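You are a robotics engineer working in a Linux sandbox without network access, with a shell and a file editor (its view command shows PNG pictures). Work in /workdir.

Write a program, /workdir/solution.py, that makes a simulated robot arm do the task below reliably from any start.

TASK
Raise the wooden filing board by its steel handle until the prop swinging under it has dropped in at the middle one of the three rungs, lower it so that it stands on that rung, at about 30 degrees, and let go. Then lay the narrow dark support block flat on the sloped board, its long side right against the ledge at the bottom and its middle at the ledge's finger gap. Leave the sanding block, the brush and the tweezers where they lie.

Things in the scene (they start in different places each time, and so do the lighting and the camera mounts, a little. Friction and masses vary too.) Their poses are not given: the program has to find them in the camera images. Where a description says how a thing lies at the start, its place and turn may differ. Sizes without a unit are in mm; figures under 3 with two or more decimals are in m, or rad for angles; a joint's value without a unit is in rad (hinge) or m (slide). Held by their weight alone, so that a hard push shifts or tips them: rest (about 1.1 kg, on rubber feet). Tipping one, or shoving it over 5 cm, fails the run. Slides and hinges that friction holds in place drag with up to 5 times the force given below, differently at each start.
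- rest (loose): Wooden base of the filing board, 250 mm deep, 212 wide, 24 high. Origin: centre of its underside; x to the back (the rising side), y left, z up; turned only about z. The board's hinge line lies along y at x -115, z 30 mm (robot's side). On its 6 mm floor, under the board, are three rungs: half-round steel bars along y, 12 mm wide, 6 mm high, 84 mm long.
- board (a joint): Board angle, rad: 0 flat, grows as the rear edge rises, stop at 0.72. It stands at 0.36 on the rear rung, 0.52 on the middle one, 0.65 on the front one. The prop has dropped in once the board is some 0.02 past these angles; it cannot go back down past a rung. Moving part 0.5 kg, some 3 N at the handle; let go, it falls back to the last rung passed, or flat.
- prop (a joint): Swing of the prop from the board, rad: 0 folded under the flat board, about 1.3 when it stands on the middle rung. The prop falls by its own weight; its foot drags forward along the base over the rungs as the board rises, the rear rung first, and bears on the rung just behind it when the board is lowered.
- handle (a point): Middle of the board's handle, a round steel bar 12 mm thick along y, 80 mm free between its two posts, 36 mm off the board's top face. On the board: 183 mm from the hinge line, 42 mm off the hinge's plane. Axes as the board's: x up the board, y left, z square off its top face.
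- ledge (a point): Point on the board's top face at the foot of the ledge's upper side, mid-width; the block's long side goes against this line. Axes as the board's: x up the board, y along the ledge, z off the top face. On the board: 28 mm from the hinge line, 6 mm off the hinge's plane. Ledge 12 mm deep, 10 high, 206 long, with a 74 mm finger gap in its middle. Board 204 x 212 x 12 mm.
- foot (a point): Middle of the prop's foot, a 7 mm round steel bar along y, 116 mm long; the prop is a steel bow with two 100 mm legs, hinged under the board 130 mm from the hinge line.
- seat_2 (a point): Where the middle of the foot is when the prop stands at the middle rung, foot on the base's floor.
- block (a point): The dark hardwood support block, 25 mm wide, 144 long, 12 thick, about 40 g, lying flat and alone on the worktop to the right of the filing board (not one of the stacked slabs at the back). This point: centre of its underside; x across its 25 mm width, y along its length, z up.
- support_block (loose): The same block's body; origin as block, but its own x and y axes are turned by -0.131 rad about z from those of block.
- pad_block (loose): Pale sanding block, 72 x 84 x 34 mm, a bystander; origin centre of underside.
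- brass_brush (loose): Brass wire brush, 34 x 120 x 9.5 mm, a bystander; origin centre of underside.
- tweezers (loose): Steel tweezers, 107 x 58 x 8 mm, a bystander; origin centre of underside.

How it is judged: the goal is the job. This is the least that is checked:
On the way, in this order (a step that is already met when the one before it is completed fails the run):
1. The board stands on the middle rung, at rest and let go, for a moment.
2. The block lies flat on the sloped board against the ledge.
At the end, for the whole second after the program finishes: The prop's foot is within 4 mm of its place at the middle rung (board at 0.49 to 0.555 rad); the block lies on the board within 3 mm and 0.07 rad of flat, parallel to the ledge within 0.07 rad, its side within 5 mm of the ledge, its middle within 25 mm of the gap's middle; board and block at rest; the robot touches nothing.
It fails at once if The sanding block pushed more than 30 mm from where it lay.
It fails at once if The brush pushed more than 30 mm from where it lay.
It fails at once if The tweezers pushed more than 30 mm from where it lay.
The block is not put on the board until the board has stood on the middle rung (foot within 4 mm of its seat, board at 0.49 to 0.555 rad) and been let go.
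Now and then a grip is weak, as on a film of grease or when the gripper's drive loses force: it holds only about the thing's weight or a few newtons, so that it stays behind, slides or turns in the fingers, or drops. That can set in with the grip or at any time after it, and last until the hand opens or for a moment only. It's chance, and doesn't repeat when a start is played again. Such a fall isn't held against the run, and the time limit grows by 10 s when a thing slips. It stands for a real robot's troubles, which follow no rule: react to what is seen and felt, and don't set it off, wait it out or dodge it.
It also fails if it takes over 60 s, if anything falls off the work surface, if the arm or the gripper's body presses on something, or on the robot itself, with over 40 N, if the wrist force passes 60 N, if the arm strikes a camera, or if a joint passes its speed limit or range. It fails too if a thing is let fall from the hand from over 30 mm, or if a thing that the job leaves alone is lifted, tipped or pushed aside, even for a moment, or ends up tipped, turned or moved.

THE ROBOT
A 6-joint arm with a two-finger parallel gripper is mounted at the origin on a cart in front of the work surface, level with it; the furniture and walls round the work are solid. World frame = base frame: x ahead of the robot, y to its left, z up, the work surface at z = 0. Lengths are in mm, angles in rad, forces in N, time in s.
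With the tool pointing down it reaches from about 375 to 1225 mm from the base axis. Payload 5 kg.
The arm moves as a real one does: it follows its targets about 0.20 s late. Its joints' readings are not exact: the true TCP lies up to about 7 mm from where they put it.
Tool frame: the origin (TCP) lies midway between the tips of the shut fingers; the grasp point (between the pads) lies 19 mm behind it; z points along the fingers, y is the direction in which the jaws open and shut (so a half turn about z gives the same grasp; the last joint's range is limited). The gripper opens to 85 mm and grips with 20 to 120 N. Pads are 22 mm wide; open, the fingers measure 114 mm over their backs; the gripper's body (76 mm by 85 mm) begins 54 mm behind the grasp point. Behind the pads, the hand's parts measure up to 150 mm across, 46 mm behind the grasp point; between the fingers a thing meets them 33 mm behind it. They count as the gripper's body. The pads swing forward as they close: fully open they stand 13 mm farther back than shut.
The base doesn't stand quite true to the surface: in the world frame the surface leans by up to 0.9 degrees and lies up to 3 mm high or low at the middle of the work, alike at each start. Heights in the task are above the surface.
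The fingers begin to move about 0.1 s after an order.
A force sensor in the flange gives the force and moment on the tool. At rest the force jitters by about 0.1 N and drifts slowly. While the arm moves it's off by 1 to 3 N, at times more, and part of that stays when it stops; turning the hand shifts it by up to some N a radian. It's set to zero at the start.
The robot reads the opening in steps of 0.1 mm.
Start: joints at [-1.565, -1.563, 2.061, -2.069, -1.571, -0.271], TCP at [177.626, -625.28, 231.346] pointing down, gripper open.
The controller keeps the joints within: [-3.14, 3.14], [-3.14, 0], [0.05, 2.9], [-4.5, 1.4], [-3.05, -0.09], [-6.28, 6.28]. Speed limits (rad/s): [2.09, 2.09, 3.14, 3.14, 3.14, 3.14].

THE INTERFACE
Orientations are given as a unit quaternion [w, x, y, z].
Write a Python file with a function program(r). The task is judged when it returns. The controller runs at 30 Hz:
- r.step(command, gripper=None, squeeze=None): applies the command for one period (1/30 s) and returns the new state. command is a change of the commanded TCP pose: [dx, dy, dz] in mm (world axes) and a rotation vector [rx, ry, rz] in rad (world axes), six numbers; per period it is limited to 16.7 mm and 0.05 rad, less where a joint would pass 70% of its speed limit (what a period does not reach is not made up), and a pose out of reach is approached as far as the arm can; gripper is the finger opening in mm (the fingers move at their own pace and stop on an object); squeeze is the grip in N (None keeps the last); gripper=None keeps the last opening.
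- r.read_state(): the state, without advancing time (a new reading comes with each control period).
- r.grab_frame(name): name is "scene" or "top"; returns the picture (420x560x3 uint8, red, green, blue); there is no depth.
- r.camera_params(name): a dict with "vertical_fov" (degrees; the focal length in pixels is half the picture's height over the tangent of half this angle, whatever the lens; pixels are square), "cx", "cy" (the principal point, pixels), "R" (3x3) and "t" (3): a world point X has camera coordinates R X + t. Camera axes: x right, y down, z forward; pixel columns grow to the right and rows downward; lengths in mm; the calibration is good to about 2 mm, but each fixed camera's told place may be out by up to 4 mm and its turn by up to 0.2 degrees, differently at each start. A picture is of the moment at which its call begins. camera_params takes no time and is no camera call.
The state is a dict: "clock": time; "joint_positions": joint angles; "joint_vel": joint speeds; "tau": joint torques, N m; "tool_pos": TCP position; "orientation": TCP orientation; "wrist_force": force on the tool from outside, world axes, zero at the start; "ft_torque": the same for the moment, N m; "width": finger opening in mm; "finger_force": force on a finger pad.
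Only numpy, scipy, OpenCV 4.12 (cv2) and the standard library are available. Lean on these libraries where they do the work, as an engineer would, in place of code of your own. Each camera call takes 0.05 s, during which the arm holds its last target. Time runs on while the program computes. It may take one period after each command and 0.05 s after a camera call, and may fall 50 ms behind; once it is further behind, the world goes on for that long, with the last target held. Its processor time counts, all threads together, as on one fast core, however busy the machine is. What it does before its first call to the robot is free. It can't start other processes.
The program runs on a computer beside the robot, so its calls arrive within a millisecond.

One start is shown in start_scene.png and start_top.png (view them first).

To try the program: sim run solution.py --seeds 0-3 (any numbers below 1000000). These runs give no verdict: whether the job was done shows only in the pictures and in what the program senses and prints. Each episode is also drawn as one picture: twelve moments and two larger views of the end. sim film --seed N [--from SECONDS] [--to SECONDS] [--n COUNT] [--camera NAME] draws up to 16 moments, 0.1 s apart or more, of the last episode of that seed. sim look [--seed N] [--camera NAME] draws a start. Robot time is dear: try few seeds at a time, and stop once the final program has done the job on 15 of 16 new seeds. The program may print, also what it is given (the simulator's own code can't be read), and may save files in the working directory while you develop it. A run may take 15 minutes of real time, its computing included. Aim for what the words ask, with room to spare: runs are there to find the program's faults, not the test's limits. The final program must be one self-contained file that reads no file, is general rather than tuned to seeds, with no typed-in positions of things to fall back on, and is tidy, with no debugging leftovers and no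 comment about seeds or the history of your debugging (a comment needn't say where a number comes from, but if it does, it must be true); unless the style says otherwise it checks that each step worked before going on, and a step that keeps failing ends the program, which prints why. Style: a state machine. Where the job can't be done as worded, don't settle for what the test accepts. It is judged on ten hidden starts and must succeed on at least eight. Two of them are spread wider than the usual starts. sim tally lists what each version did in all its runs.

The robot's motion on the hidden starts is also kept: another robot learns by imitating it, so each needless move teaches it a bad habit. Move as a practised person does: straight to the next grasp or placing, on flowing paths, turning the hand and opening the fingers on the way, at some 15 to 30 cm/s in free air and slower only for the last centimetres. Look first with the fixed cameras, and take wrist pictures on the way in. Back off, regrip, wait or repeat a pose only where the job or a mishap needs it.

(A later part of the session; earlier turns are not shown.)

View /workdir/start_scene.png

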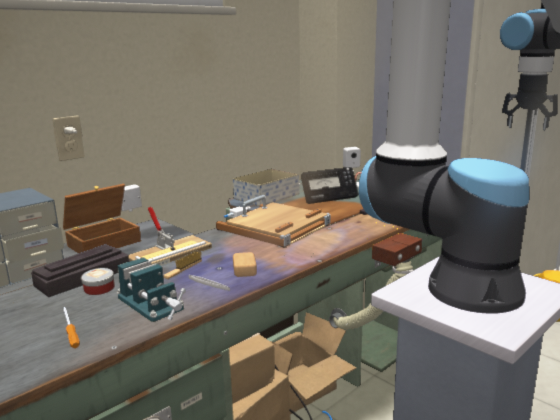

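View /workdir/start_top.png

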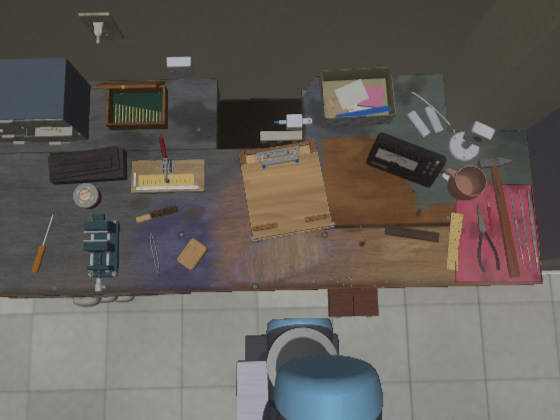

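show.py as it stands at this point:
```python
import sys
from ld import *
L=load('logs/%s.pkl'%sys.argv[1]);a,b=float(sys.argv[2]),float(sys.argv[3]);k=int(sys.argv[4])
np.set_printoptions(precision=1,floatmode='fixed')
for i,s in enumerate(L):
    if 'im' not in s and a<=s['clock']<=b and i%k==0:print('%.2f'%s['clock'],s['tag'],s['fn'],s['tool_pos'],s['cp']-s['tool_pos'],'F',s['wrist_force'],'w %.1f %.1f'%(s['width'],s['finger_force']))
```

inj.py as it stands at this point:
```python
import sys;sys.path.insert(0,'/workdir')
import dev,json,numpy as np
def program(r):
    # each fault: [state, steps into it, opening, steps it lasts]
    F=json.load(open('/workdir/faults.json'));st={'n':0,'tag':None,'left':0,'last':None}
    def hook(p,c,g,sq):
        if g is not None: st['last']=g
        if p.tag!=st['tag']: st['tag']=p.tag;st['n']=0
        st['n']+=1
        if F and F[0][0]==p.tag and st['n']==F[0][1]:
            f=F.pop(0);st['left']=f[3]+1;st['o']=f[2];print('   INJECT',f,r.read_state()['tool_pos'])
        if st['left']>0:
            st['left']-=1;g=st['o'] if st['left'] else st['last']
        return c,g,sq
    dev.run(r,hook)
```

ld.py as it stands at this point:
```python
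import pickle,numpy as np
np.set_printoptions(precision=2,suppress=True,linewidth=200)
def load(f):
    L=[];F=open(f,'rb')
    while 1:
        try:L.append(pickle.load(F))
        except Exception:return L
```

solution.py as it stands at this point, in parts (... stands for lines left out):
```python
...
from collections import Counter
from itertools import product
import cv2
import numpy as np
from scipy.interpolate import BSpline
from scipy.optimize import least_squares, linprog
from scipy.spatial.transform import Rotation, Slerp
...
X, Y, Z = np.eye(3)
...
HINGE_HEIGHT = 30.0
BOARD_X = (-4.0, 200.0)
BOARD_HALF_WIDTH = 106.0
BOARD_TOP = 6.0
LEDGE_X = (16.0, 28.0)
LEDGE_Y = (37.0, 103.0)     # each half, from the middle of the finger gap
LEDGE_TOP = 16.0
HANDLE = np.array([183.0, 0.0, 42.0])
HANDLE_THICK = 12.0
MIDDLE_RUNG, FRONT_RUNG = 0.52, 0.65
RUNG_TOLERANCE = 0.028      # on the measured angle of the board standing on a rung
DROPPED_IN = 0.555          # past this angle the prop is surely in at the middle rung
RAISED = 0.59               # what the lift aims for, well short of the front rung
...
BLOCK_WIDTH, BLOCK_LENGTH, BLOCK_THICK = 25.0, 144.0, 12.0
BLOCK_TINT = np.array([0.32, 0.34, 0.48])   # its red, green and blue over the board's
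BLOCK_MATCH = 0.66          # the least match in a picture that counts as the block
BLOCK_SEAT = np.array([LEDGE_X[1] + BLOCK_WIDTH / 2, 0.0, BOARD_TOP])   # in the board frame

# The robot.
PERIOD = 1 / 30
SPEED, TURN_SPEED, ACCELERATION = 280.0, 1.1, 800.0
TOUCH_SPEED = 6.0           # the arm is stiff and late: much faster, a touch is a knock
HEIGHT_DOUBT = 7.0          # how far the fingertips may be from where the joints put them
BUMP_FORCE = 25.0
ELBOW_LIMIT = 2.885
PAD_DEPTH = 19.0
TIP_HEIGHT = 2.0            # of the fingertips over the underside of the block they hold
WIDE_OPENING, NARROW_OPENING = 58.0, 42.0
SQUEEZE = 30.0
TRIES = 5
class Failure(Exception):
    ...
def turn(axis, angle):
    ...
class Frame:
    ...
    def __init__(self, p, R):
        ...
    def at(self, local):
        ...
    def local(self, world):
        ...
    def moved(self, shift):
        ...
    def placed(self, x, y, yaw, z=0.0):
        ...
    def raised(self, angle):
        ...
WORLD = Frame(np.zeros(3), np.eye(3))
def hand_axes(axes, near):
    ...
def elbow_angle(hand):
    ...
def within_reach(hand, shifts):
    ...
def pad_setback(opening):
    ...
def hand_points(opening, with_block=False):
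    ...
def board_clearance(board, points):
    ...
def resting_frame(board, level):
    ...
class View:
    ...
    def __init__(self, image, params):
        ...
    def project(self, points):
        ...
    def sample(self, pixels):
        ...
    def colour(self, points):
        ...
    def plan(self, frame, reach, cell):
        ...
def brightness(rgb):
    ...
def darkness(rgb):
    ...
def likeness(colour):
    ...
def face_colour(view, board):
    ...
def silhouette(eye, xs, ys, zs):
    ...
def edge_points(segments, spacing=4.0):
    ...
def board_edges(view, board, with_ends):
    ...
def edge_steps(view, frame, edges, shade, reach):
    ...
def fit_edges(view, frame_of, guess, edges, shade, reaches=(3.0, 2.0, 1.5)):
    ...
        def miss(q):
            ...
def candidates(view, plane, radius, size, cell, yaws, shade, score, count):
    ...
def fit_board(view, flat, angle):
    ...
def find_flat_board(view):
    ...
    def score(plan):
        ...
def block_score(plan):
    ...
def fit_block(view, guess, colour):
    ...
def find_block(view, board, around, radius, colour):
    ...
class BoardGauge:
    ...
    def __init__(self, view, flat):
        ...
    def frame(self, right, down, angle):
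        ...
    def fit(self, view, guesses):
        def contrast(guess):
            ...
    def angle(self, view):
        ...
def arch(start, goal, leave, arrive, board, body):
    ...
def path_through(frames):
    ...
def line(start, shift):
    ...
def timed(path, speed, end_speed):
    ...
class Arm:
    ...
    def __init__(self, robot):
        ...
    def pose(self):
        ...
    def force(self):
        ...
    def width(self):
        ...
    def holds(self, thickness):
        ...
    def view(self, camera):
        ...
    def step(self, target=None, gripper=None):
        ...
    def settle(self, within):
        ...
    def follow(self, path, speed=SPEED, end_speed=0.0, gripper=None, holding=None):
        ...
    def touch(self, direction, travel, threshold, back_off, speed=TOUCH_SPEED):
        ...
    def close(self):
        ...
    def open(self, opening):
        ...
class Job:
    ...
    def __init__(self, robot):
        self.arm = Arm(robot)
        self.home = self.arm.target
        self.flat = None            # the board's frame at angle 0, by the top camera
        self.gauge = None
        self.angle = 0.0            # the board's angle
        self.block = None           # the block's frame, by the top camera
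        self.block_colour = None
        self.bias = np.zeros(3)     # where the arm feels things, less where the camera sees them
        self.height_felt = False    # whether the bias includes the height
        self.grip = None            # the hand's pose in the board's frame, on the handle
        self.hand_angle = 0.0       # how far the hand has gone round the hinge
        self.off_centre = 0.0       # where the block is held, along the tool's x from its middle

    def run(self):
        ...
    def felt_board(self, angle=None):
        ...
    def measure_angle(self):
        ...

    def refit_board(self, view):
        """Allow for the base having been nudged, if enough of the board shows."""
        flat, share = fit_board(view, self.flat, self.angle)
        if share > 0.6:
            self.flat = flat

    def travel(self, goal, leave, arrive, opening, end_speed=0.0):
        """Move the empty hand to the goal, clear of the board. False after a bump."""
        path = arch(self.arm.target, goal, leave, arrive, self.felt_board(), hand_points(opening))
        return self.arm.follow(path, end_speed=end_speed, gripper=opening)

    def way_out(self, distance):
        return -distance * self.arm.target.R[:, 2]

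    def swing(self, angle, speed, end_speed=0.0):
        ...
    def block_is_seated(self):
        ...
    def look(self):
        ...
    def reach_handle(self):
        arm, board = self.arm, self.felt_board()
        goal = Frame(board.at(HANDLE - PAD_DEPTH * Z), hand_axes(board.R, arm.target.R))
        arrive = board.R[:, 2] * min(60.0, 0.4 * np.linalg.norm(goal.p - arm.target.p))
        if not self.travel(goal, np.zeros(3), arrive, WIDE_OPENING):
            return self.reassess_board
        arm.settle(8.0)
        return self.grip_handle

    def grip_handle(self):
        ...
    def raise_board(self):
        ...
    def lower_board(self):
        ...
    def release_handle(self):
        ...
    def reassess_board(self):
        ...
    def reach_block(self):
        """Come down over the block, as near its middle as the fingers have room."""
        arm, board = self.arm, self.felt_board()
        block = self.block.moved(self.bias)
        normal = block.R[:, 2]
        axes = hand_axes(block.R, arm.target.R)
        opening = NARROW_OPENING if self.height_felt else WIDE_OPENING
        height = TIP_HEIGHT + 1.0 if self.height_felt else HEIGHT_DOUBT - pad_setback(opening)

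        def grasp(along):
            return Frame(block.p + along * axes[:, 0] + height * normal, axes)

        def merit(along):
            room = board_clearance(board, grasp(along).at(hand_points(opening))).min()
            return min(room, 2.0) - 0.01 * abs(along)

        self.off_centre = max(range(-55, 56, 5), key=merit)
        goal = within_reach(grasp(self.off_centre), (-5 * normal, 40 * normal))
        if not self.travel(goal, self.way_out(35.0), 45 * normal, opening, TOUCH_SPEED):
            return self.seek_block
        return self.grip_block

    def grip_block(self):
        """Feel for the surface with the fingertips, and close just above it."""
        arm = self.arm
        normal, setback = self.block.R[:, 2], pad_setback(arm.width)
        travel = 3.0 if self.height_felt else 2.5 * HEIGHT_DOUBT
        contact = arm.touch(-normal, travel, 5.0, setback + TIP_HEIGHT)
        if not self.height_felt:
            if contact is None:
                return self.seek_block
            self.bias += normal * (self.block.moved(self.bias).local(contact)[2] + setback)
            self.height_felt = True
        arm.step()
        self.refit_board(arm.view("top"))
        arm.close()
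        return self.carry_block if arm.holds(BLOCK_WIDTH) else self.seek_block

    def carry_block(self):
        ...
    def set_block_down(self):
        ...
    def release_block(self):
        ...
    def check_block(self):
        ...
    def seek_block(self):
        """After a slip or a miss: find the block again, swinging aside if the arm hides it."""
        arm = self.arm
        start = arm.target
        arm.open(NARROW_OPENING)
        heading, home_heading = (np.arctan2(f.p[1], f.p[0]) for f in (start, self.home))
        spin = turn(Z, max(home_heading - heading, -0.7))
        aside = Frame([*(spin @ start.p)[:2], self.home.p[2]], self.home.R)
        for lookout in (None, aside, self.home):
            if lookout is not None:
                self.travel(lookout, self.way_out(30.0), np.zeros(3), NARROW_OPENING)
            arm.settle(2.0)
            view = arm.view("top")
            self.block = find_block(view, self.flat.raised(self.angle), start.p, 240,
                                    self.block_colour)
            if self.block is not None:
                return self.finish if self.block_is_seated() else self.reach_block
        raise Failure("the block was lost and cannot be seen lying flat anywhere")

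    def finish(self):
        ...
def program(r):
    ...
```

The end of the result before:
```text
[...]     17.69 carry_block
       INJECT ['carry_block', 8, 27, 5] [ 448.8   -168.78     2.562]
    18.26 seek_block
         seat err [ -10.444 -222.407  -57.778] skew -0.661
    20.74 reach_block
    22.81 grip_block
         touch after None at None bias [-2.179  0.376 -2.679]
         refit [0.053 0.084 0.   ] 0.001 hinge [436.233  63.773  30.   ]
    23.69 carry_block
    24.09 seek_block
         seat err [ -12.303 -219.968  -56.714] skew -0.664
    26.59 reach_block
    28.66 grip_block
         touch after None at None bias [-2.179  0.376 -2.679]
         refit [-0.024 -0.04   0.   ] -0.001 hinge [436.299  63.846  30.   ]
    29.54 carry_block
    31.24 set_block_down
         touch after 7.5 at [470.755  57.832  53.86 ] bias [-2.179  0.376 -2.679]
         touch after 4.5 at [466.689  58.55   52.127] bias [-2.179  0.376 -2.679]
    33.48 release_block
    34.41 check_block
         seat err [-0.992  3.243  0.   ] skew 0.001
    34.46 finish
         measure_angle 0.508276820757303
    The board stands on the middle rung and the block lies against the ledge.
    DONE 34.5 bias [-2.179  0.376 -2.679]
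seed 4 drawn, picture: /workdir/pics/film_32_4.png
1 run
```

```bash
cd /workdir; python3 show.py 586_5599 17.6 24.3 4;python3 show.py 586_5599 28 30.2 3
```

View /workdir/pics/film_32_4.png

```text
17.73 carry_block follow [ 449.0 -169.2   -0.6] [-0.1  0.1  1.0] F [1.8 4.0 0.7] w 24.0 29.7
17.86 carry_block follow [ 448.9 -169.0    0.2] [0.1 0.6 9.8] F [ 1.1  3.9 -0.7] w 24.0 29.5
17.99 carry_block follow [ 448.8 -168.3    7.4] [ 0.5  4.5 26.1] F [ 1.3  3.5 -2.5] w 24.0 29.5
18.12 carry_block follow [ 449.3 -165.0   26.0] [ 0.7 12.8 40.8] F [ 2.4  2.8 -0.3] w 27.1 0.0
18.26 carry_block follow [ 450.4 -156.2   54.9] [ 0.8 23.1 42.9] F [ 1.1  1.0 -3.5] w 18.6 0.0
18.39 seek_block open [ 451.5 -142.3   83.1] [-0.2  9.2 14.6] F [-0.6  2.2  1.3] w 7.3 0.0
18.52 seek_block open [ 451.4 -135.5   94.3] [-0.2  2.4  3.5] F [ 0.4  2.6 -0.1] w 26.9 0.0
18.86 seek_block follow [ 451.1 -133.1   98.1] [-0.7 -0.1  6.7] F [-0.3  2.7 -0.7] w 42.0 0.0
18.99 seek_block follow [ 450.3 -133.3  103.1] [-6.3 -6.6 19.9] F [ 0.9  3.2 -0.5] w 42.0 0.0
19.12 seek_block follow [ 445.4 -138.8  116.8] [-18.3 -23.3  22.2] F [ 0.9  4.9 -1.3] w 42.0 0.0
19.26 seek_block follow [ 433.0 -155.4  132.4] [-22.8 -29.8  16.4] F [ 0.1  1.8 -1.2] w 42.0 0.0
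19.39 seek_block follow [ 417.1 -177.0  144.3] [-24.3 -32.1  14.1] F [-0.3  3.8  0.6] w 42.0 0.0
19.52 seek_block follow [ 400.1 -200.3  154.4] [-25.6 -33.9  14.0] F [-0.5  2.3 -0.4] w 42.0 0.0
19.66 seek_block follow [ 382.2 -224.9  164.4] [-26.8 -35.5  14.4] F [-0.0  1.4  0.0] w 42.0 0.0
19.79 seek_block follow [ 363.5 -250.7  174.7] [-28.1 -37.3  15.1] F [-1.5  1.7 -0.8] w 42.0 0.0
19.93 seek_block follow [ 343.9 -277.7  185.4] [-29.2 -38.7  15.7] F [ 1.7  2.0 -0.1] w 42.0 0.0
20.06 seek_block follow [ 323.6 -305.7  196.6] [-29.6 -39.2  15.8] F [2.3 0.4 1.4] w 42.0 0.0
20.19 seek_block follow [ 303.0 -334.0  207.9] [-28.0 -37.0  14.9] F [1.3 0.0 1.1] w 42.0 0.0
20.32 seek_block follow [ 283.7 -360.4  218.5] [-20.5 -26.8  10.8] F [ 1.3 -0.7  0.1] w 42.0 0.0
20.46 seek_block follow [ 269.5 -379.4  226.1] [-10.1 -13.0   5.2] F [-0.0  0.1  1.9] w 42.0 0.0
20.59 seek_block settle [ 262.3 -388.9  230.0] [-2.9 -3.6  1.4] F [ 0.7 -0.9  0.4] w 42.0 0.0
20.88 reach_block follow [ 259.5 -392.2  231.7] [0.1 0.1 6.7] F [ 0.5  0.4 -0.1] w 42.0 0.0
21.01 reach_block follow [ 259.7 -391.9  236.6] [ 4.3  5.0 13.8] F [-0.9  0.6 -1.5] w 42.0 0.0
21.14 reach_block follow [ 263.1 -388.2  245.7] [11.6 14.4  0.4] F [-0.6  0.2  1.4] w 42.0 0.0
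21.27 reach_block follow [ 271.5 -378.3  246.1] [ 16.8  21.0 -14.0] F [-0.8  1.1  1.1] w 42.0 0.0
21.41 reach_block follow [ 283.6 -363.6  236.3] [ 19.5  24.4 -21.5] F [1.2 0.7 0.5] w 42.0 0.0
21.54 reach_block follow [ 297.8 -346.5  221.1] [ 20.8  26.1 -24.4] F [-1.6  1.2  0.0] w 42.0 0.0
21.68 reach_block follow [ 312.9 -328.2  203.6] [ 21.8  27.4 -25.9] F [0.5 1.7 1.6] w 42.0 0.0
21.81 reach_block follow [ 328.8 -309.0  185.1] [ 22.6  28.6 -27.1] F [-1.7  1.5  0.8] w 42.0 0.0
21.94 reach_block follow [ 345.4 -289.0  165.6] [ 23.6  29.9 -28.3] F [-1.0  2.1  2.0] w 42.0 0.0
22.07 reach_block follow [ 362.7 -268.1  145.4] [ 24.8  31.5 -29.8] F [0.2 1.8 1.9] w 42.0 0.0
22.21 reach_block follow [ 380.8 -246.1  124.1] [ 25.4  32.4 -30.6] F [ 2.5  3.2 -2.6] w 42.0 0.0
22.34 reach_block follow [ 399.4 -223.6  102.3] [ 25.2  32.4 -31.4] F [ 2.3  2.3 -0.5] w 42.0 0.0
22.48 reach_block follow [ 417.9 -201.2   79.8] [ 22.4  29.0 -36.0] F [-0.2  5.1 -0.0] w 42.0 0.0
22.61 reach_block follow [ 434.1 -181.6   54.2] [ 12.3  16.8 -37.1] F [ 3.1  4.4 -1.0] w 42.0 0.0
22.74 reach_block follow [ 443.1 -169.9   28.1] [  4.0   6.0 -24.9] F [-0.3  3.8  0.2] w 42.0 0.0
22.88 grip_block touch [ 446.0 -165.4   10.2] [  1.1   1.5 -10.3] F [ 2.0  2.0 -0.3] w 42.0 0.0
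23.01 grip_block touch [ 446.8 -164.1    2.5] [ 0.4  0.3 -3.4] F [ 0.9  4.1 -0.2] w 42.0 0.0
23.14 grip_block touch [ 447.0 -163.9   -0.0] [ 0.1  0.0 -1.6] F [0.3 3.5 0.6] w 42.0 0.0
23.27 grip_block touch [ 447.1 -163.8   -1.2] [ 0.0  0.0 -1.2] F [0.6 3.3 1.2] w 42.0 0.0
23.43 grip_block close [ 447.1 -163.8   -2.2] [ 0.0  0.0 -0.5] F [0.3 3.0 1.0] w 42.0 0.0
23.56 grip_block close [ 447.1 -163.8   -2.6] [ 0.0 -0.0 -0.1] F [0.6 3.4 0.7] w 33.7 0.0
23.69 grip_block close [ 447.3 -164.0   -2.5] [-0.2  0.1 -0.2] F [-0.8  3.8  6.2] w 24.2 29.6
23.82 carry_block follow [ 447.2 -163.9   -2.2] [0.0 0.4 6.6] F [0.6 3.2 0.2] w 24.2 29.5
23.96 carry_block follow [ 447.0 -163.4    2.7] [ 0.4  3.2 22.2] F [ 0.6  2.3 -1.7] w 24.9 2.3
24.09 carry_block follow [ 447.3 -161.0   18.6] [ 0.8 10.4 38.9] F [ 2.1  3.0 -0.1] w 16.2 0.0
24.23 seek_block open [ 448.3 -155.2   42.9] [-0.2  4.6 14.6] F [0.6 4.6 1.5] w 4.5 0.0
28.09 reach_block follow [ 380.9 -241.0  117.4] [ 26.3  33.7 -29.9] F [0.7 4.5 0.0] w 42.0 0.0
28.19 reach_block follow [ 395.4 -223.5  101.4] [ 26.1  33.4 -30.6] F [-0.8  5.0 -0.4] w 42.0 0.0
28.29 reach_block follow [ 409.8 -206.1   85.1] [ 24.5  31.6 -33.5] F [0.4 1.7 0.8] w 42.0 0.0
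28.39 reach_block follow [ 423.5 -189.5   67.6] [ 19.0  25.0 -37.8] F [1.2 2.9 1.7] w 42.0 0.0
28.49 reach_block follow [ 434.6 -175.9   47.7] [ 10.4  14.4 -35.4] F [ 0.5  3.7 -0.8] w 42.0 0.0
28.59 reach_block follow [ 441.0 -167.4   28.4] [  4.4   6.4 -25.2] F [ 1.2  5.5 -1.1] w 42.0 0.0
28.69 grip_block touch [ 443.7 -163.4   13.8] [  1.6   2.4 -13.7] F [0.6 2.5 0.6] w 42.0 0.0
28.79 grip_block touch [ 444.7 -161.7    5.4] [ 0.7  0.7 -5.9] F [ 1.5  3.8 -1.3] w 42.0 0.0
28.89 grip_block touch [ 445.1 -161.2    1.7] [ 0.3  0.2 -2.8] F [0.1 3.4 0.0] w 42.0 0.0
28.99 grip_block touch [ 445.2 -161.1   -0.0] [ 0.1  0.0 -1.6] F [-0.1  4.3  0.2] w 42.0 0.0
29.09 grip_block touch [ 445.3 -161.0   -1.0] [ 0.1  0.0 -1.3] F [1.0 4.6 0.1] w 42.0 0.0
29.19 grip_block grip_block [ 445.3 -161.0   -1.7] [ 0.0  0.0 -1.0] F [0.5 4.2 0.2] w 42.0 0.0
29.31 grip_block close [ 445.4 -161.0   -2.3] [ 0.0 -0.0 -0.3] F [ 0.9  3.6 -0.3] w 42.0 0.0
29.41 grip_block close [ 445.4 -161.0   -2.6] [ 0.0 -0.0 -0.1] F [ 0.9  3.7 -0.5] w 33.7 0.0
29.51 grip_block close [ 445.5 -161.1   -2.5] [-0.2  0.1 -0.2] F [-0.5  4.3  4.5] w 24.2 29.5
29.61 carry_block follow [ 445.5 -161.1   -2.5] [-0.2  0.2  1.9] F [-0.3  4.3  5.3] w 24.2 29.5
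29.71 carry_block follow [ 445.3 -160.9   -1.7] [ 0.1  0.7 10.0] F [ 1.1  3.3 -1.6] w 24.2 29.5
29.81 carry_block follow [ 445.2 -160.5    2.7] [ 0.4  3.1 22.3] F [ 1.6  2.8 -2.2] w 24.2 29.5
29.91 carry_block follow [ 445.4 -159.1   13.5] [ 0.8  8.1 35.4] F [ 0.8  2.8 -1.3] w 24.2 29.5
30.01 carry_block follow [ 446.0 -155.4   31.2] [ 1.0 14.7 43.4] F [-0.1  1.3  0.9] w 24.2 29.5
30.11 carry_block follow [ 447.1 -148.4   54.1] [ 1.1 22.0 44.3] F [-0.5  1.6 -0.9] w 24.2 29.5
```

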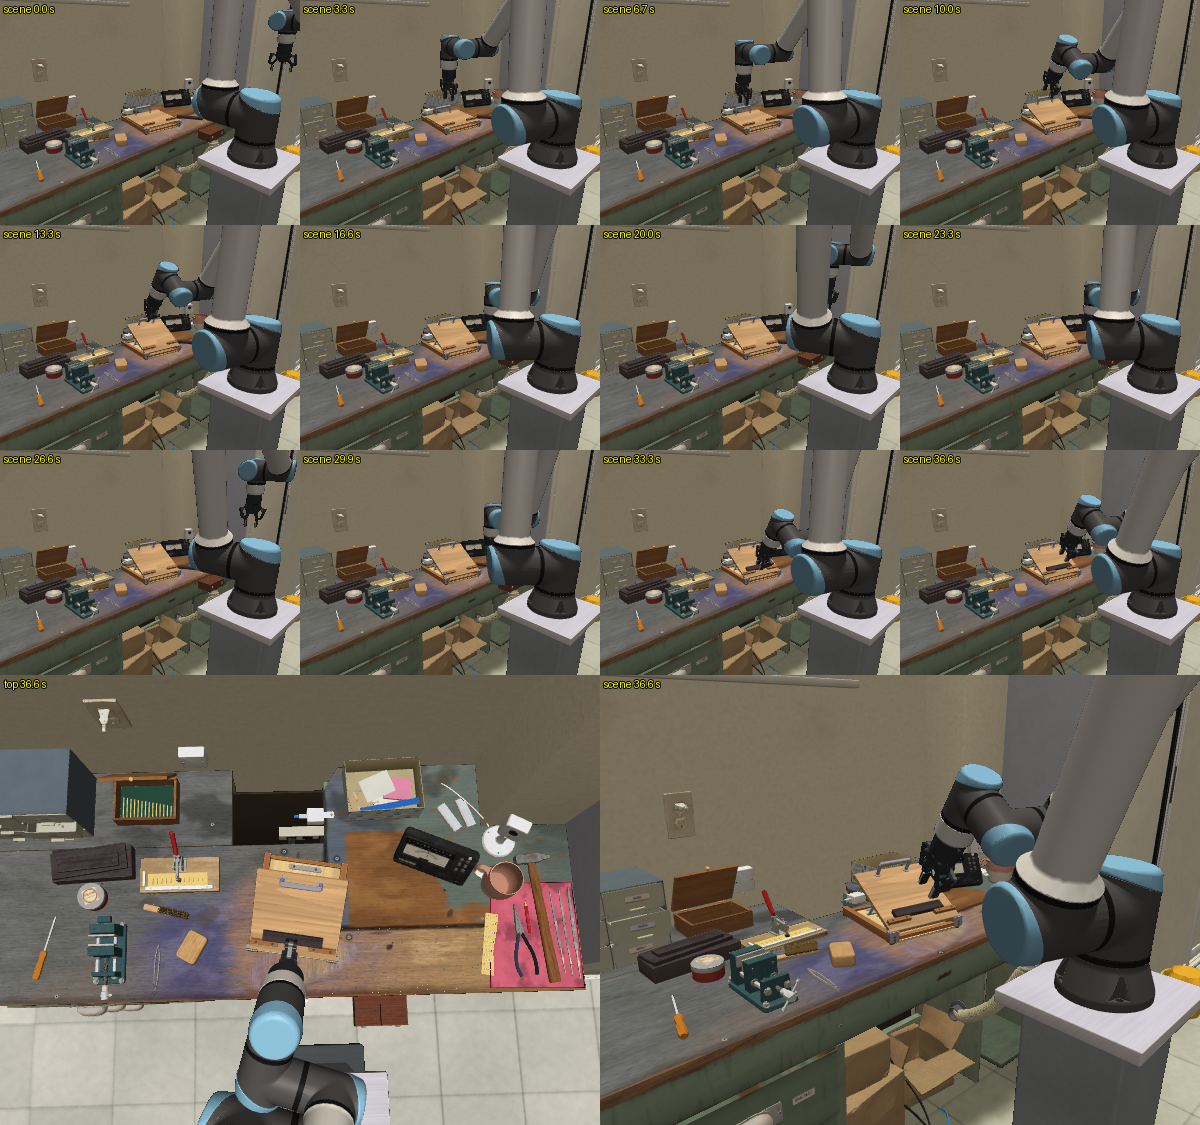

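```bash
cd /workdir; python3 - <<'E'
s=open('solution.py').read()
def R(a,b):
    global s
    assert s.count(a)==1,a
    s=s.replace(a,b)
R('''    def travel(self, goal, leave, arrive, opening, end_speed=0.0):
        """Move the empty hand to the goal, clear of the board. False after a bump."""
''','''    def travel(self, goal, arrive, opening, end_speed=0.0, draw_out=True):
        """Move the empty hand to the goal, clear of the board. False after a bump."""
        tips = self.arm.target.p
        hemmed_in = tips[2] < 30 or board_clearance(self.felt_board(), tips) < 30
        leave = self.way_out(35.0 if draw_out and hemmed_in else 0.0)
''')
R("self.travel(goal, np.zeros(3), arrive, WIDE_OPENING)","self.travel(goal, arrive, WIDE_OPENING, draw_out=False)")
R("self.travel(goal, self.way_out(35.0), 45 * normal,","self.travel(goal, 45 * normal,")
R("self.travel(lookout, self.way_out(30.0), np.zeros(3),","self.travel(lookout, np.zeros(3),")
R("height = TIP_HEIGHT + 1.0 if self.height_felt else HEIGHT_DOUBT - pad_setback(opening)\n","")
R("""        opening = NARROW_OPENING if self.height_felt else WIDE_OPENING
        
""","""        opening = WIDE_OPENING if self.block.p[2] < 1 else NARROW_OPENING
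""")
R("axes[:, 0] + height * normal, axes)","axes[:, 0] + TIP_HEIGHT * normal, axes)")
R("return min(room, 2.0) - 0.01","return min(room, TIP_HEIGHT - 0.5) - 0.01")
R("""        if not self.travel(goal, 45""","""        goal = goal.moved((self.height_doubt - pad_setback(opening) - TIP_HEIGHT) * normal)
        if not self.travel(goal, 45""")
a=s.index("        travel = 3.0 if");b=s.index("        arm.step()\n        self.refit")
s=s[:a]+'''        contact = arm.touch(-normal, 2.5 * self.height_doubt, 5.0, setback + TIP_HEIGHT)
        block = self.block.moved(self.bias)
        if contact is None:     # a leaning block has air under its middle
            arm.step(arm.target.moved((TIP_HEIGHT - block.local(arm.target.p)[2]) * normal))
        elif self.height_doubt == FIRST_DOUBT:
            self.bias += normal * (block.local(contact)[2] + setback)
            self.height_doubt = LATER_DOUBT
'''+s[b:]
R("        self.height_felt = False    # whether the bias includes the height\n","        self.height_doubt = FIRST_DOUBT\n")
R("HEIGHT_DOUBT = 7.0          # how far the fingertips may be from where the joints put them\n","FIRST_DOUBT, LATER_DOUBT = 7.0, 3.0     # in a surface's height, before and after one was felt\n")
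R("heading, -0.7))","heading, -0.35))")
R("aside = Frame([*(spin @ start.p)[:2], self.home.p[2]], self.home.R)","aside = Frame([*(spin @ start.p)[:2], max(start.p[2], 130.0)],\n                      hand_axes(self.flat.R, start.R))")
open('solution.py','w').write(s)
E
echo '[["raise_board",30,12.5,1],["carry_block",24,27,5]]' > faults.json; sim run inj.py --seeds 5,10| grep -v -E "^ +[0-9.]+ (look|reach_handle|grip_handle|finish|check|release)|The board stands"
```

```text
seed 5: ran (28.18 s, 0.17 s of it while the program computed)
  peaks (forces smoothed over 0.04 s; joint_speed as a share of its limit): {'wrist_N': 24.6, 'joint_speed': 0.52}
  printed:
    log 568_5465
    4.60 raise_board
       INJECT ['raise_board', 30, 12.5, 1] [617.077   8.112 114.054]
         measure_angle 0.5571850628337506
    6.18 lower_board
         touch after 1.5 at [599.312   9.655 142.219] bias [-3.857  0.337  0.   ]
         measure_angle 0.5147205391922294
    7.27 reach_block
    9.23 grip_block
         touch after 8.9 at [ 401.186 -297.303   -6.459] bias [-3.857  0.337  0.   ]
         refit [1.593 0.216 0.   ] -0.000 hinge [458.042  21.877  30.   ]
    11.48 carry_block
       INJECT ['carry_block', 24, 27, 5] [ 423.723 -214.276   46.652]
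    12.58 seek_block
         seat err [ -36.579 -174.093  -42.814] skew -0.456
    14.35 reach_block
    15.45 grip_block
         touch after 3.8 at [ 462.311 -153.052   -7.32 ] bias [-3.857  0.337 -1.877]
         refit [-0.032 -0.035  0.   ] -0.000 hinge [459.647  21.953  30.   ]
    16.87 carry_block
    17.33 seek_block
         seat err [ -32.464 -175.381  -45.17 ] skew -0.426
    19.00 reach_block
    20.13 grip_block
         touch after 3.9 at [ 466.9   -154.775   -7.328] bias [-3.857  0.337 -1.877]
         refit [ 0.011 -0.061  0.   ] -0.000 hinge [459.613  21.921  30.   ]
    21.55 carry_block
    22.98 set_block_down
         touch after 5.6 at [491.952  19.073  56.279] bias [-3.857  0.337 -1.877]
         touch after 6.1 at [486.331  19.455  53.714] bias [-3.857  0.337 -1.877]
         seat err [-0.242  1.491 -0.   ] skew 0.026
         measure_angle 0.5172801246465831
    DONE 26.1 bias [-3.857  0.337 -1.877]
seed 10: ran (22.08 s, 0.2 s of it while the program computed)
  peaks (forces smoothed over 0.04 s; joint_speed as a share of its limit): {'wrist_N': 30.56, 'joint_speed': 0.44}
  printed:
    log 430_5399
    4.68 raise_board
       INJECT ['raise_board', 30, 12.5, 1] [601.549  45.39  113.971]
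         measure_angle 0.5594935546100068
    6.27 lower_board
         touch after 0.8 at [583.766  47.886 142.459] bias [-4.553  0.644  0.   ]
         measure_angle 0.5155534324498969
    7.25 reach_block
    9.02 grip_block
         touch after 10.1 at [ 522.048 -237.944   -7.645] bias [-4.553  0.644  0.   ]
         refit [1.627 0.1   0.   ] 0.001 hinge [444.277  67.507  30.   ]
    11.47 carry_block
       INJECT ['carry_block', 24, 27, 5] [ 513.7   -184.481   92.11 ]
    12.57 seek_block
         seat err [  38.41  -212.937  -85.75 ] skew -0.151
    12.98 reach_block
    14.07 grip_block
         touch after 3.2 at [ 518.294 -158.1     -7.863] bias [-4.553  0.644 -3.063]
         refit [-0.007 -0.097  0.   ] 0.000 hinge [445.903  67.378  30.   ]
    15.38 carry_block
    17.32 set_block_down
         touch after -0.5 at [474.813  62.96   60.671] bias [-4.553  0.644 -3.063]
         touch after 0.8 at [474.657  63.185  60.202] bias [-4.553  0.644 -3.063]
         touch after 6.4 at [468.655  64.044  57.415] bias [-4.553  0.644 -3.063]
         seat err [-1.404  0.014 -0.   ] skew 0.005
         measure_angle 0.5152162715512041
    DONE 20.0 bias [-4.553  0.644 -3.063]
seed 5 drawn, picture: /workdir/pics/film_34_5.png
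seed 10 drawn, picture: /workdir/pics/film_34_10.png
2 run
```

```bash
cd /workdir; python3 show.py 568_5465 16.3 17.5 1;python3 show.py 430_5399 14.9 17.8 2
```

```text
16.32 grip_block touch [ 462.3 -153.1   -7.4] [-0.0  0.1  8.7] F [-6.5  4.5 20.9] w 58.1 10.4
16.35 grip_block touch [ 462.4 -153.1   -7.5] [-0.1  0.1  6.7] F [-7.2  5.9 24.3] w 58.1 12.5
16.38 grip_block grip_block [ 462.2 -153.0   -6.9] [ 0.1 -0.0  6.1] F [-0.1 -0.5 -1.3] w 57.9 0.0
16.47 grip_block close [ 462.3 -153.0   -3.9] [ 0.0 -0.0  3.2] F [ 1.6 -0.8  0.7] w 57.9 0.0
16.50 grip_block close [ 462.3 -153.0   -3.0] [-0.0  0.0  2.3] F [ 1.1 -1.2  0.5] w 57.9 0.0
16.53 grip_block close [ 462.3 -153.1   -2.3] [-0.1  0.0  1.6] F [ 0.7 -1.2  0.3] w 57.9 0.0
16.57 grip_block close [ 462.4 -153.1   -1.9] [-0.1  0.0  1.1] F [ 1.1 -0.2 -0.4] w 54.5 0.0
16.60 grip_block close [ 462.4 -153.1   -1.5] [-0.1  0.0  0.8] F [ 1.2 -0.3 -0.2] w 49.8 0.0
16.63 grip_block close [ 462.3 -153.1   -1.3] [-0.0  0.0  0.5] F [ 0.3 -0.3  0.2] w 44.7 0.0
16.67 grip_block close [ 462.3 -153.0   -1.1] [-0.0  0.0  0.4] F [ 0.5 -0.0  0.2] w 39.9 0.0
16.70 grip_block close [ 462.3 -153.0   -1.0] [-0.0  0.0  0.2] F [ 0.4 -0.3  0.1] w 34.8 0.0
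16.73 grip_block close [ 462.3 -153.1   -0.9] [-0.0  0.0  0.2] F [ 0.5 -0.4  0.2] w 29.7 0.0
16.77 grip_block close [ 462.3 -153.0   -0.8] [-0.0  0.0  0.1] F [-1.2 -1.1  3.8] w 24.8 4.1
16.80 grip_block close [ 462.5 -153.1   -0.7] [-0.2  0.1 -0.0] F [0.5 0.0 2.7] w 24.0 29.6
16.83 grip_block close [ 462.4 -153.1   -0.7] [-0.1  0.1 -0.0] F [ 0.5 -0.6  1.6] w 24.0 29.5
16.87 grip_block close [ 462.4 -153.1   -0.7] [-0.1  0.1 -0.1] F [ 0.2 -0.9  1.6] w 24.0 29.5
16.90 carry_block follow [ 462.4 -153.1   -0.7] [-0.1  0.1  1.0] F [ 0.2 -0.7  1.6] w 24.0 29.5
16.93 carry_block follow [ 462.4 -153.1   -0.7] [-0.1  0.1  2.0] F [ 0.4 -0.7  1.4] w 24.0 29.4
16.97 carry_block follow [ 462.3 -153.1   -0.6] [-0.0  0.1  3.9] F [ 0.5 -0.5  0.5] w 24.0 29.4
17.00 carry_block follow [ 462.3 -153.0   -0.4] [0.1 0.3 6.7] F [ 0.3 -0.3 -0.1] w 24.0 29.4
17.03 carry_block follow [ 462.2 -153.0    0.2] [ 0.2  0.7 10.1] F [-0.0 -0.7 -0.5] w 24.6 14.9
17.07 carry_block follow [ 462.2 -152.9    1.1] [ 0.3  1.3 14.0] F [-0.2 -0.9 -0.9] w 24.7 8.7
17.10 carry_block follow [ 462.2 -152.8    2.6] [ 0.5  2.2 18.1] F [ 0.4 -1.0 -0.9] w 24.8 6.7
17.13 carry_block follow [ 462.2 -152.6    4.7] [ 0.7  3.5 22.4] F [ 0.1 -1.3 -0.6] w 24.8 6.4
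17.17 carry_block follow [ 462.2 -152.2    7.6] [ 0.9  5.3 26.7] F [ 2.1 -0.7 -1.4] w 24.8 6.2
17.20 carry_block follow [ 462.3 -151.7   11.2] [ 1.2  7.6 31.0] F [ 0.8 -1.0 -2.6] w 24.8 6.0
17.23 carry_block follow [ 462.5 -150.9   15.5] [ 1.5 10.5 34.9] F [ 1.5 -1.4 -1.5] w 24.8 5.5
17.27 carry_block follow [ 462.7 -149.8   20.7] [ 1.9 13.8 37.9] F [ 2.1 -1.7  0.3] w 24.8 4.6
17.30 carry_block follow [ 463.1 -148.2   26.6] [ 2.2 17.3 39.6] F [ 0.9 -2.1  1.6] w 24.7 0.8
17.33 carry_block follow [ 463.5 -146.1   33.2] [ 2.4 20.6 39.5] F [ 1.0 -1.3  1.8] w 19.9 0.0
17.37 seek_block open [ 464.1 -143.4   40.2] [ 1.9 17.9 32.5] F [-0.2 -1.9  1.8] w 14.7 0.0
17.40 seek_block open [ 464.7 -140.2   47.3] [ 1.3 14.7 25.3] F [-0.8  0.0  2.1] w 9.2 0.0
17.43 seek_block open [ 465.2 -136.9   53.8] [ 0.8 11.4 18.9] F [0.1 0.2 2.5] w 3.8 0.0
17.47 seek_block open [ 465.5 -134.0   59.0] [ 0.5  8.5 13.7] F [-0.5 -0.1  0.6] w 7.4 0.0
17.50 seek_block open [ 465.7 -131.7   62.9] [0.3 6.2 9.7] F [-0.2  0.4  2.1] w 12.1 0.0
15.02 grip_block close [ 518.3 -158.1   -3.5] [-0.0  0.0  2.3] F [-0.2  0.7 -0.7] w 57.9 0.0
15.08 grip_block close [ 518.3 -158.1   -2.4] [-0.1  0.0  1.1] F [ 0.3  0.6 -0.4] w 54.5 0.0
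15.15 grip_block close [ 518.3 -158.1   -1.8] [-0.0  0.0  0.5] F [ 0.6  1.0 -0.8] w 44.7 0.0
15.22 grip_block close [ 518.3 -158.1   -1.5] [-0.0  0.0  0.2] F [-0.0  1.1 -0.7] w 34.8 0.0
15.28 grip_block close [ 518.3 -158.1   -1.4] [-0.0  0.0  0.1] F [-0.7  1.7  2.4] w 24.8 4.6
15.35 grip_block close [ 518.4 -158.2   -1.2] [-0.1  0.1 -0.1] F [0.4 0.9 0.7] w 24.0 29.7
15.42 carry_block follow [ 518.3 -158.1   -1.2] [-0.1  0.1  1.0] F [0.5 1.1 0.1] w 24.0 29.7
15.48 carry_block follow [ 518.3 -158.1   -1.1] [-0.1  0.2  4.0] F [ 0.4  0.9 -1.5] w 24.0 29.5
15.55 carry_block follow [ 518.2 -158.0   -0.4] [-0.1  0.6 10.1] F [ 0.5  0.6 -1.7] w 24.0 29.5
15.62 carry_block follow [ 518.1 -157.8    2.1] [-0.3  1.8 18.2] F [-0.2 -0.2 -1.6] w 24.0 29.5
15.68 carry_block follow [ 517.9 -157.3    7.1] [-0.7  3.9 27.0] F [-1.2  0.1 -0.8] w 24.0 29.5
15.75 carry_block follow [ 517.7 -156.3   15.1] [-1.3  6.7 36.1] F [ 0.3 -0.9 -0.5] w 24.0 29.5
15.82 carry_block follow [ 517.5 -154.5   26.4] [-2.1  9.8 42.7] F [ 1.0 -0.7 -2.7] w 24.0 29.5
15.88 carry_block follow [ 517.1 -151.7   40.5] [-2.9 12.7 46.2] F [ 1.2 -0.8 -2.1] w 24.0 29.5
15.95 carry_block follow [ 516.5 -147.8   56.6] [-3.7 15.5 47.5] F [ 0.8  0.8 -0.5] w 24.0 29.5
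16.02 carry_block follow [ 515.6 -142.9   73.5] [-4.5 18.2 47.5] F [ 3.9 -2.0 -1.5] w 24.0 29.5
16.08 carry_block follow [ 514.5 -137.2   90.6] [-5.2 21.2 46.6] F [ 3.5 -3.1 -2.2] w 24.0 29.6
16.15 carry_block follow [ 513.0 -130.3  107.7] [-6.0 24.6 45.0] F [ 4.3 -2.2 -3.1] w 24.0 29.6
16.22 carry_block follow [ 511.3 -122.3  124.2] [-6.8 28.5 42.4] F [ 5.1 -2.5 -1.2] w 23.9 29.5
16.28 carry_block follow [ 509.3 -113.0  140.1] [-7.8 32.9 38.7] F [ 2.6 -2.2 -1.6] w 23.9 29.4
16.35 carry_block follow [ 507.1 -102.2  155.0] [-8.8 37.5 33.7] F [-0.6 -4.1  0.2] w 23.8 29.3
16.42 carry_block follow [504.5 -89.8 168.2] [-9.8 41.9 27.3] F [ 0.5 -2.6 -0.7] w 23.8 29.3
16.48 carry_block follow [501.5 -75.7 179.5] [-10.7  45.7  19.2] F [ 0.1 -3.2  0.1] w 23.6 29.3
16.55 carry_block follow [498.2 -59.9 188.0] [-11.3  48.0   9.0] F [1.0 0.9 2.3] w 23.5 29.4
16.62 carry_block follow [494.8 -43.2 193.2] [-11.4  47.9  -2.9] F [-0.5  1.2  1.5] w 23.5 29.4
16.68 carry_block follow [491.3 -26.0 194.2] [-10.9  45.1 -15.2] F [-0.6  1.6  3.2] w 23.5 29.4
16.75 carry_block follow [487.9  -9.5 190.7] [-10.0  40.1 -26.1] F [0.4 0.6 1.9] w 23.5 29.4
16.82 carry_block follow [484.8   5.6 182.8] [ -8.8  34.3 -34.2] F [0.9 2.7 0.9] w 23.5 29.4
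16.88 carry_block follow [482.1  18.7 171.5] [ -7.5  28.7 -39.8] F [0.1 1.3 0.1] w 23.5 29.4
16.95 carry_block follow [479.8  29.7 157.8] [ -6.2  23.8 -43.6] F [-4.0 -1.9  3.1] w 23.5 30.0
17.02 carry_block follow [478.2  38.8 142.7] [ -5.1  19.4 -45.7] F [-1.5  1.4  3.9] w 23.5 29.2
17.08 carry_block follow [476.9  46.3 126.4] [ -3.8  14.8 -43.6] F [-0.5  0.7  3.1] w 23.5 29.6
17.15 carry_block follow [475.8  52.2 110.2] [ -2.4  10.4 -38.2] F [-2.4  1.1  3.1] w 23.5 31.3
17.22 carry_block follow [475.1  56.5  95.4] [ -1.2   6.6 -30.8] F [-0.8  1.7  2.4] w 23.5 33.6
17.28 carry_block follow [474.7  59.4  82.9] [ -0.4   3.8 -21.8] F [-3.3  0.6  2.9] w 23.5 35.3
17.35 set_block_down touch [474.5  61.2  73.5] [  0.1   2.0 -13.7] F [-1.7  0.0  3.6] w 23.5 36.3
17.42 set_block_down touch [474.6  62.1  67.1] [ 0.2  1.0 -7.7] F [-0.7 -0.7  3.6] w 23.5 36.8
17.48 set_block_down touch [474.6  62.7  63.4] [ 0.4  0.4 -4.3] F [-0.6 -0.1  2.4] w 23.5 37.0
17.55 set_block_down touch [474.7  62.9  61.3] [ 0.5  0.2 -2.6] F [-1.4  0.3  2.3] w 23.5 37.1
17.62 set_block_down touch [475.0  62.9  60.4] [-2.0  0.4  2.1] F [-15.7   1.2  26.9] w 23.5 40.2
17.68 set_block_down touch [475.3  63.0  60.5] [-1.2  0.3  0.1] F [-8.2  0.7 19.1] w 23.5 39.0
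17.75 set_block_down touch [474.7  63.1  60.6] [-0.4  0.1 -0.3] F [-1.2 -0.2  3.1] w 23.5 37.2
```

```bash
cd /workdir; sim film --seed 10 --from 15.5 --to 17.7 --n 12 --camera scene; python3 - <<'E'
from ld import *
import glob
for f in sorted(glob.glob('logs/*')):
    L=[s for s in load(f) if 'im' not in s]
    o=[]
    for t in('reach_block','carry_block'):
        P=np.array([s['tool_pos'] for s in L if s['tag']==t])
        if len(P):o+=[t,P[0].round(),P[:,2].max().round()]
    F=np.array([s['wrist_force'] for s in L if s['tag']=='raise_board'])
    print(f,*o,np.linalg.norm(F,axis=1).max().round(1))
E
```

View /workdir/pics/part_0_10.png

```text
picture: /workdir/pics/part_1_10.png
logs/292_5331.pkl reach_block [563.  31. 141.] 173.0 carry_block [ 399. -275.    0.] 92.0 5.2
logs/430_5399.pkl reach_block [584.  48. 143.] 167.0 carry_block [ 522. -238.   -1.] 194.0 6.8
logs/520_5239.pkl reach_block [578.  90. 140.] 166.0 carry_block [ 477. -265.   -1.] 88.0 8.0
logs/525_5475.pkl reach_block [621.  50. 140.] 174.0 carry_block [ 503. -298.   -1.] 91.0 8.8
logs/533_5329.pkl reach_block [607.  63. 141.] 174.0 carry_block [ 424. -257.    0.] 92.0 7.9
logs/568_5465.pkl reach_block [600.   9. 143.] 167.0 carry_block [ 401. -297.    0.] 101.0 6.6
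logs/578_5370.pkl reach_block [598. -21. 141.] 163.0 carry_block [ 398. -217.    0.] 88.0 7.7
logs/583_5479.pkl reach_block [568.  89. 141.] 173.0 carry_block [ 416. -136.   -0.] 102.0 7.0
logs/584_5455.pkl reach_block [620.  42. 141.] 167.0 carry_block [ 455. -163.   -1.] 91.0 8.4
logs/586_5599.pkl reach_block [580.  39. 139.] 247.0 carry_block [ 449. -169.   -1.] 124.0 8.4
logs/596_5553.pkl reach_block [569.  72. 141.] 177.0 carry_block [ 441. -112.   -0.] 213.0 6.2
```

```text
The path /workdir/pics/part_0_10.png does not exist. Please provide a valid path.
```

View /workdir/pics/part_1_10.png

```bash
cd /workdir; cat > t6.py <<'E'
from solution import *
np.set_printoptions(precision=0,suppress=True,linewidth=220)
board=WORLD.placed(441.4,68,-.14,27).raised(.52)
blk=WORLD.placed(518,-158,-.14+.15)
st=Frame(blk.p-Z,hand_axes(blk.R,hand_axes(board.R,np.eye(3))))
up,_,n=board.R.T
goal=Frame(board.at(BLOCK_SEAT+[5,0,6]),hand_axes(board.R,st.R))
body=hand_points(25,True)
P,A=arch(st,goal,25*Z,25*n+10*up,board,body)
pts=P[:,None]+np.einsum("nij,kj->nki",A.as_matrix(),body)
c=board_clearance(board,pts)
for i in range(0,100,4):print(i,P[i],c[i].min().round(1),body[c[i].argmin()],board.local(pts[i,c[i].argmin()]))
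E
python3 t6.py
```

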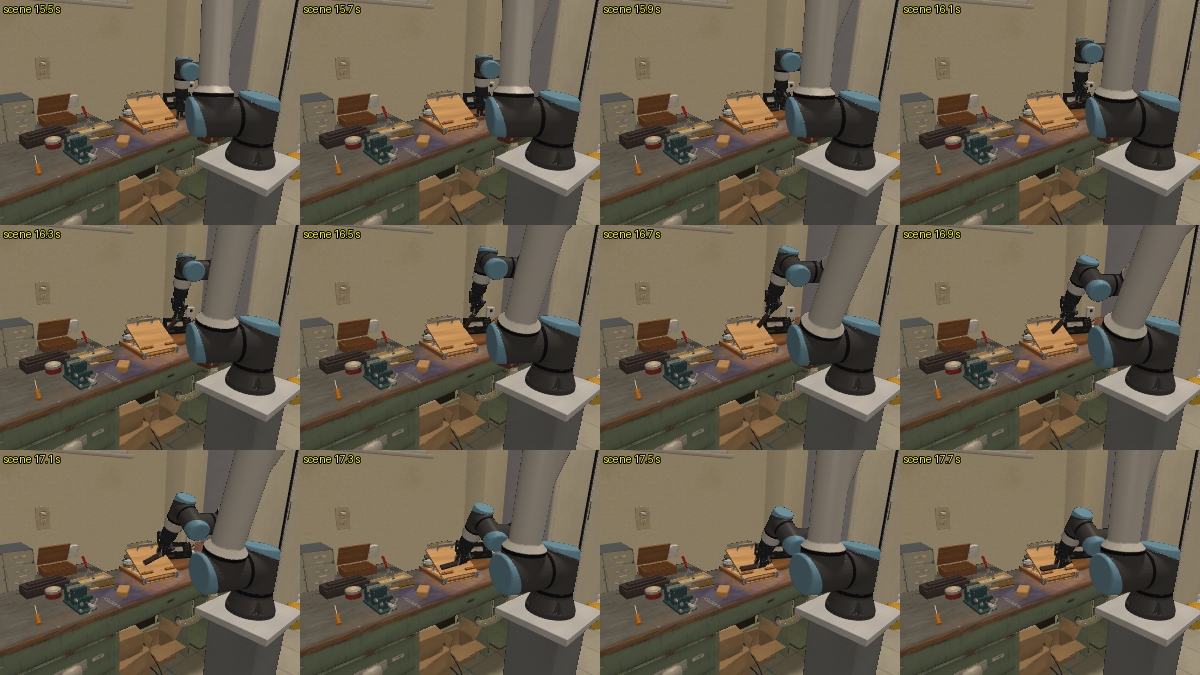

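```text
0 [ 518. -158.   -1.] 26.1 [76. 12.  2.] [  79. -136.  -80.]
4 [ 518. -157.   10.] 25.4 [76. 12.  2.] [  85. -135.  -70.]
8 [ 517. -155.   26.] 23.3 [76. 12.  2.] [  91. -133.  -56.]
12 [ 517. -151.   44.] 19.7 [76. 12.  2.] [  99. -130.  -40.]
16 [ 515. -146.   64.] 14.7 [76. 12.  2.] [ 108. -125.  -21.]
20 [ 514. -139.   85.] 8.3 [76. 12.  2.] [ 117. -118.   -2.]
24 [ 512. -131.  107.] 12.0 [76. 12.  2.] [ 126. -110.   18.]
28 [ 510. -122.  127.] 31.5 [76. 12.  2.] [ 134. -101.   38.]
32 [ 508. -110.  146.] 48.9 [57. 12.  2.] [ 143. -109.   55.]
36 [505. -97. 163.] 47.0 [76. 12.  2.] [146. -78.  72.]
40 [502. -83. 176.] 48.7 [76. 12.  2.] [150. -65.  86.]
44 [499. -68. 187.] 56.1 [76. 12.  2.] [151. -50.  98.]
48 [496. -53. 194.] 63.5 [57. 12.  2.] [153. -54. 107.]
52 [492. -37. 198.] 69.7 [38. 12.  2.] [152. -59. 113.]
56 [489. -22. 199.] 73.9 [11. 20.  0.] [157. -71. 117.]
60 [486.  -7. 196.] 74.2 [11. 20.  0.] [151. -57. 117.]
64 [483.   7. 189.] 74.6 [11. 20.  0.] [144. -44. 115.]
68 [480.  19. 179.] 73.5 [-11.  20.   0.] [136. -54. 109.]
72 [478.  30. 166.] 72.7 [-11.  20.   0.] [126. -43. 100.]
76 [476.  39. 150.] 73.5 [-11.  20.   0.] [115. -35.  88.]
80 [475.  47. 133.] 66.2 [ 76. -12.   2.] [71. 60. 72.]
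84 [474.  53. 115.] 51.8 [ 57. -12.   2.] [61. 47. 58.]
88 [473.  58.  98.] 35.9 [-76. -12.   2.] [ 51. -81.  43.]
92 [473.  61.  82.] 20.3 [-76. -12.   2.] [ 43. -78.  30.]
96 [474.  63.  68.] 8.6 [-76. -12.   2.] [ 36. -76.  18.]
```

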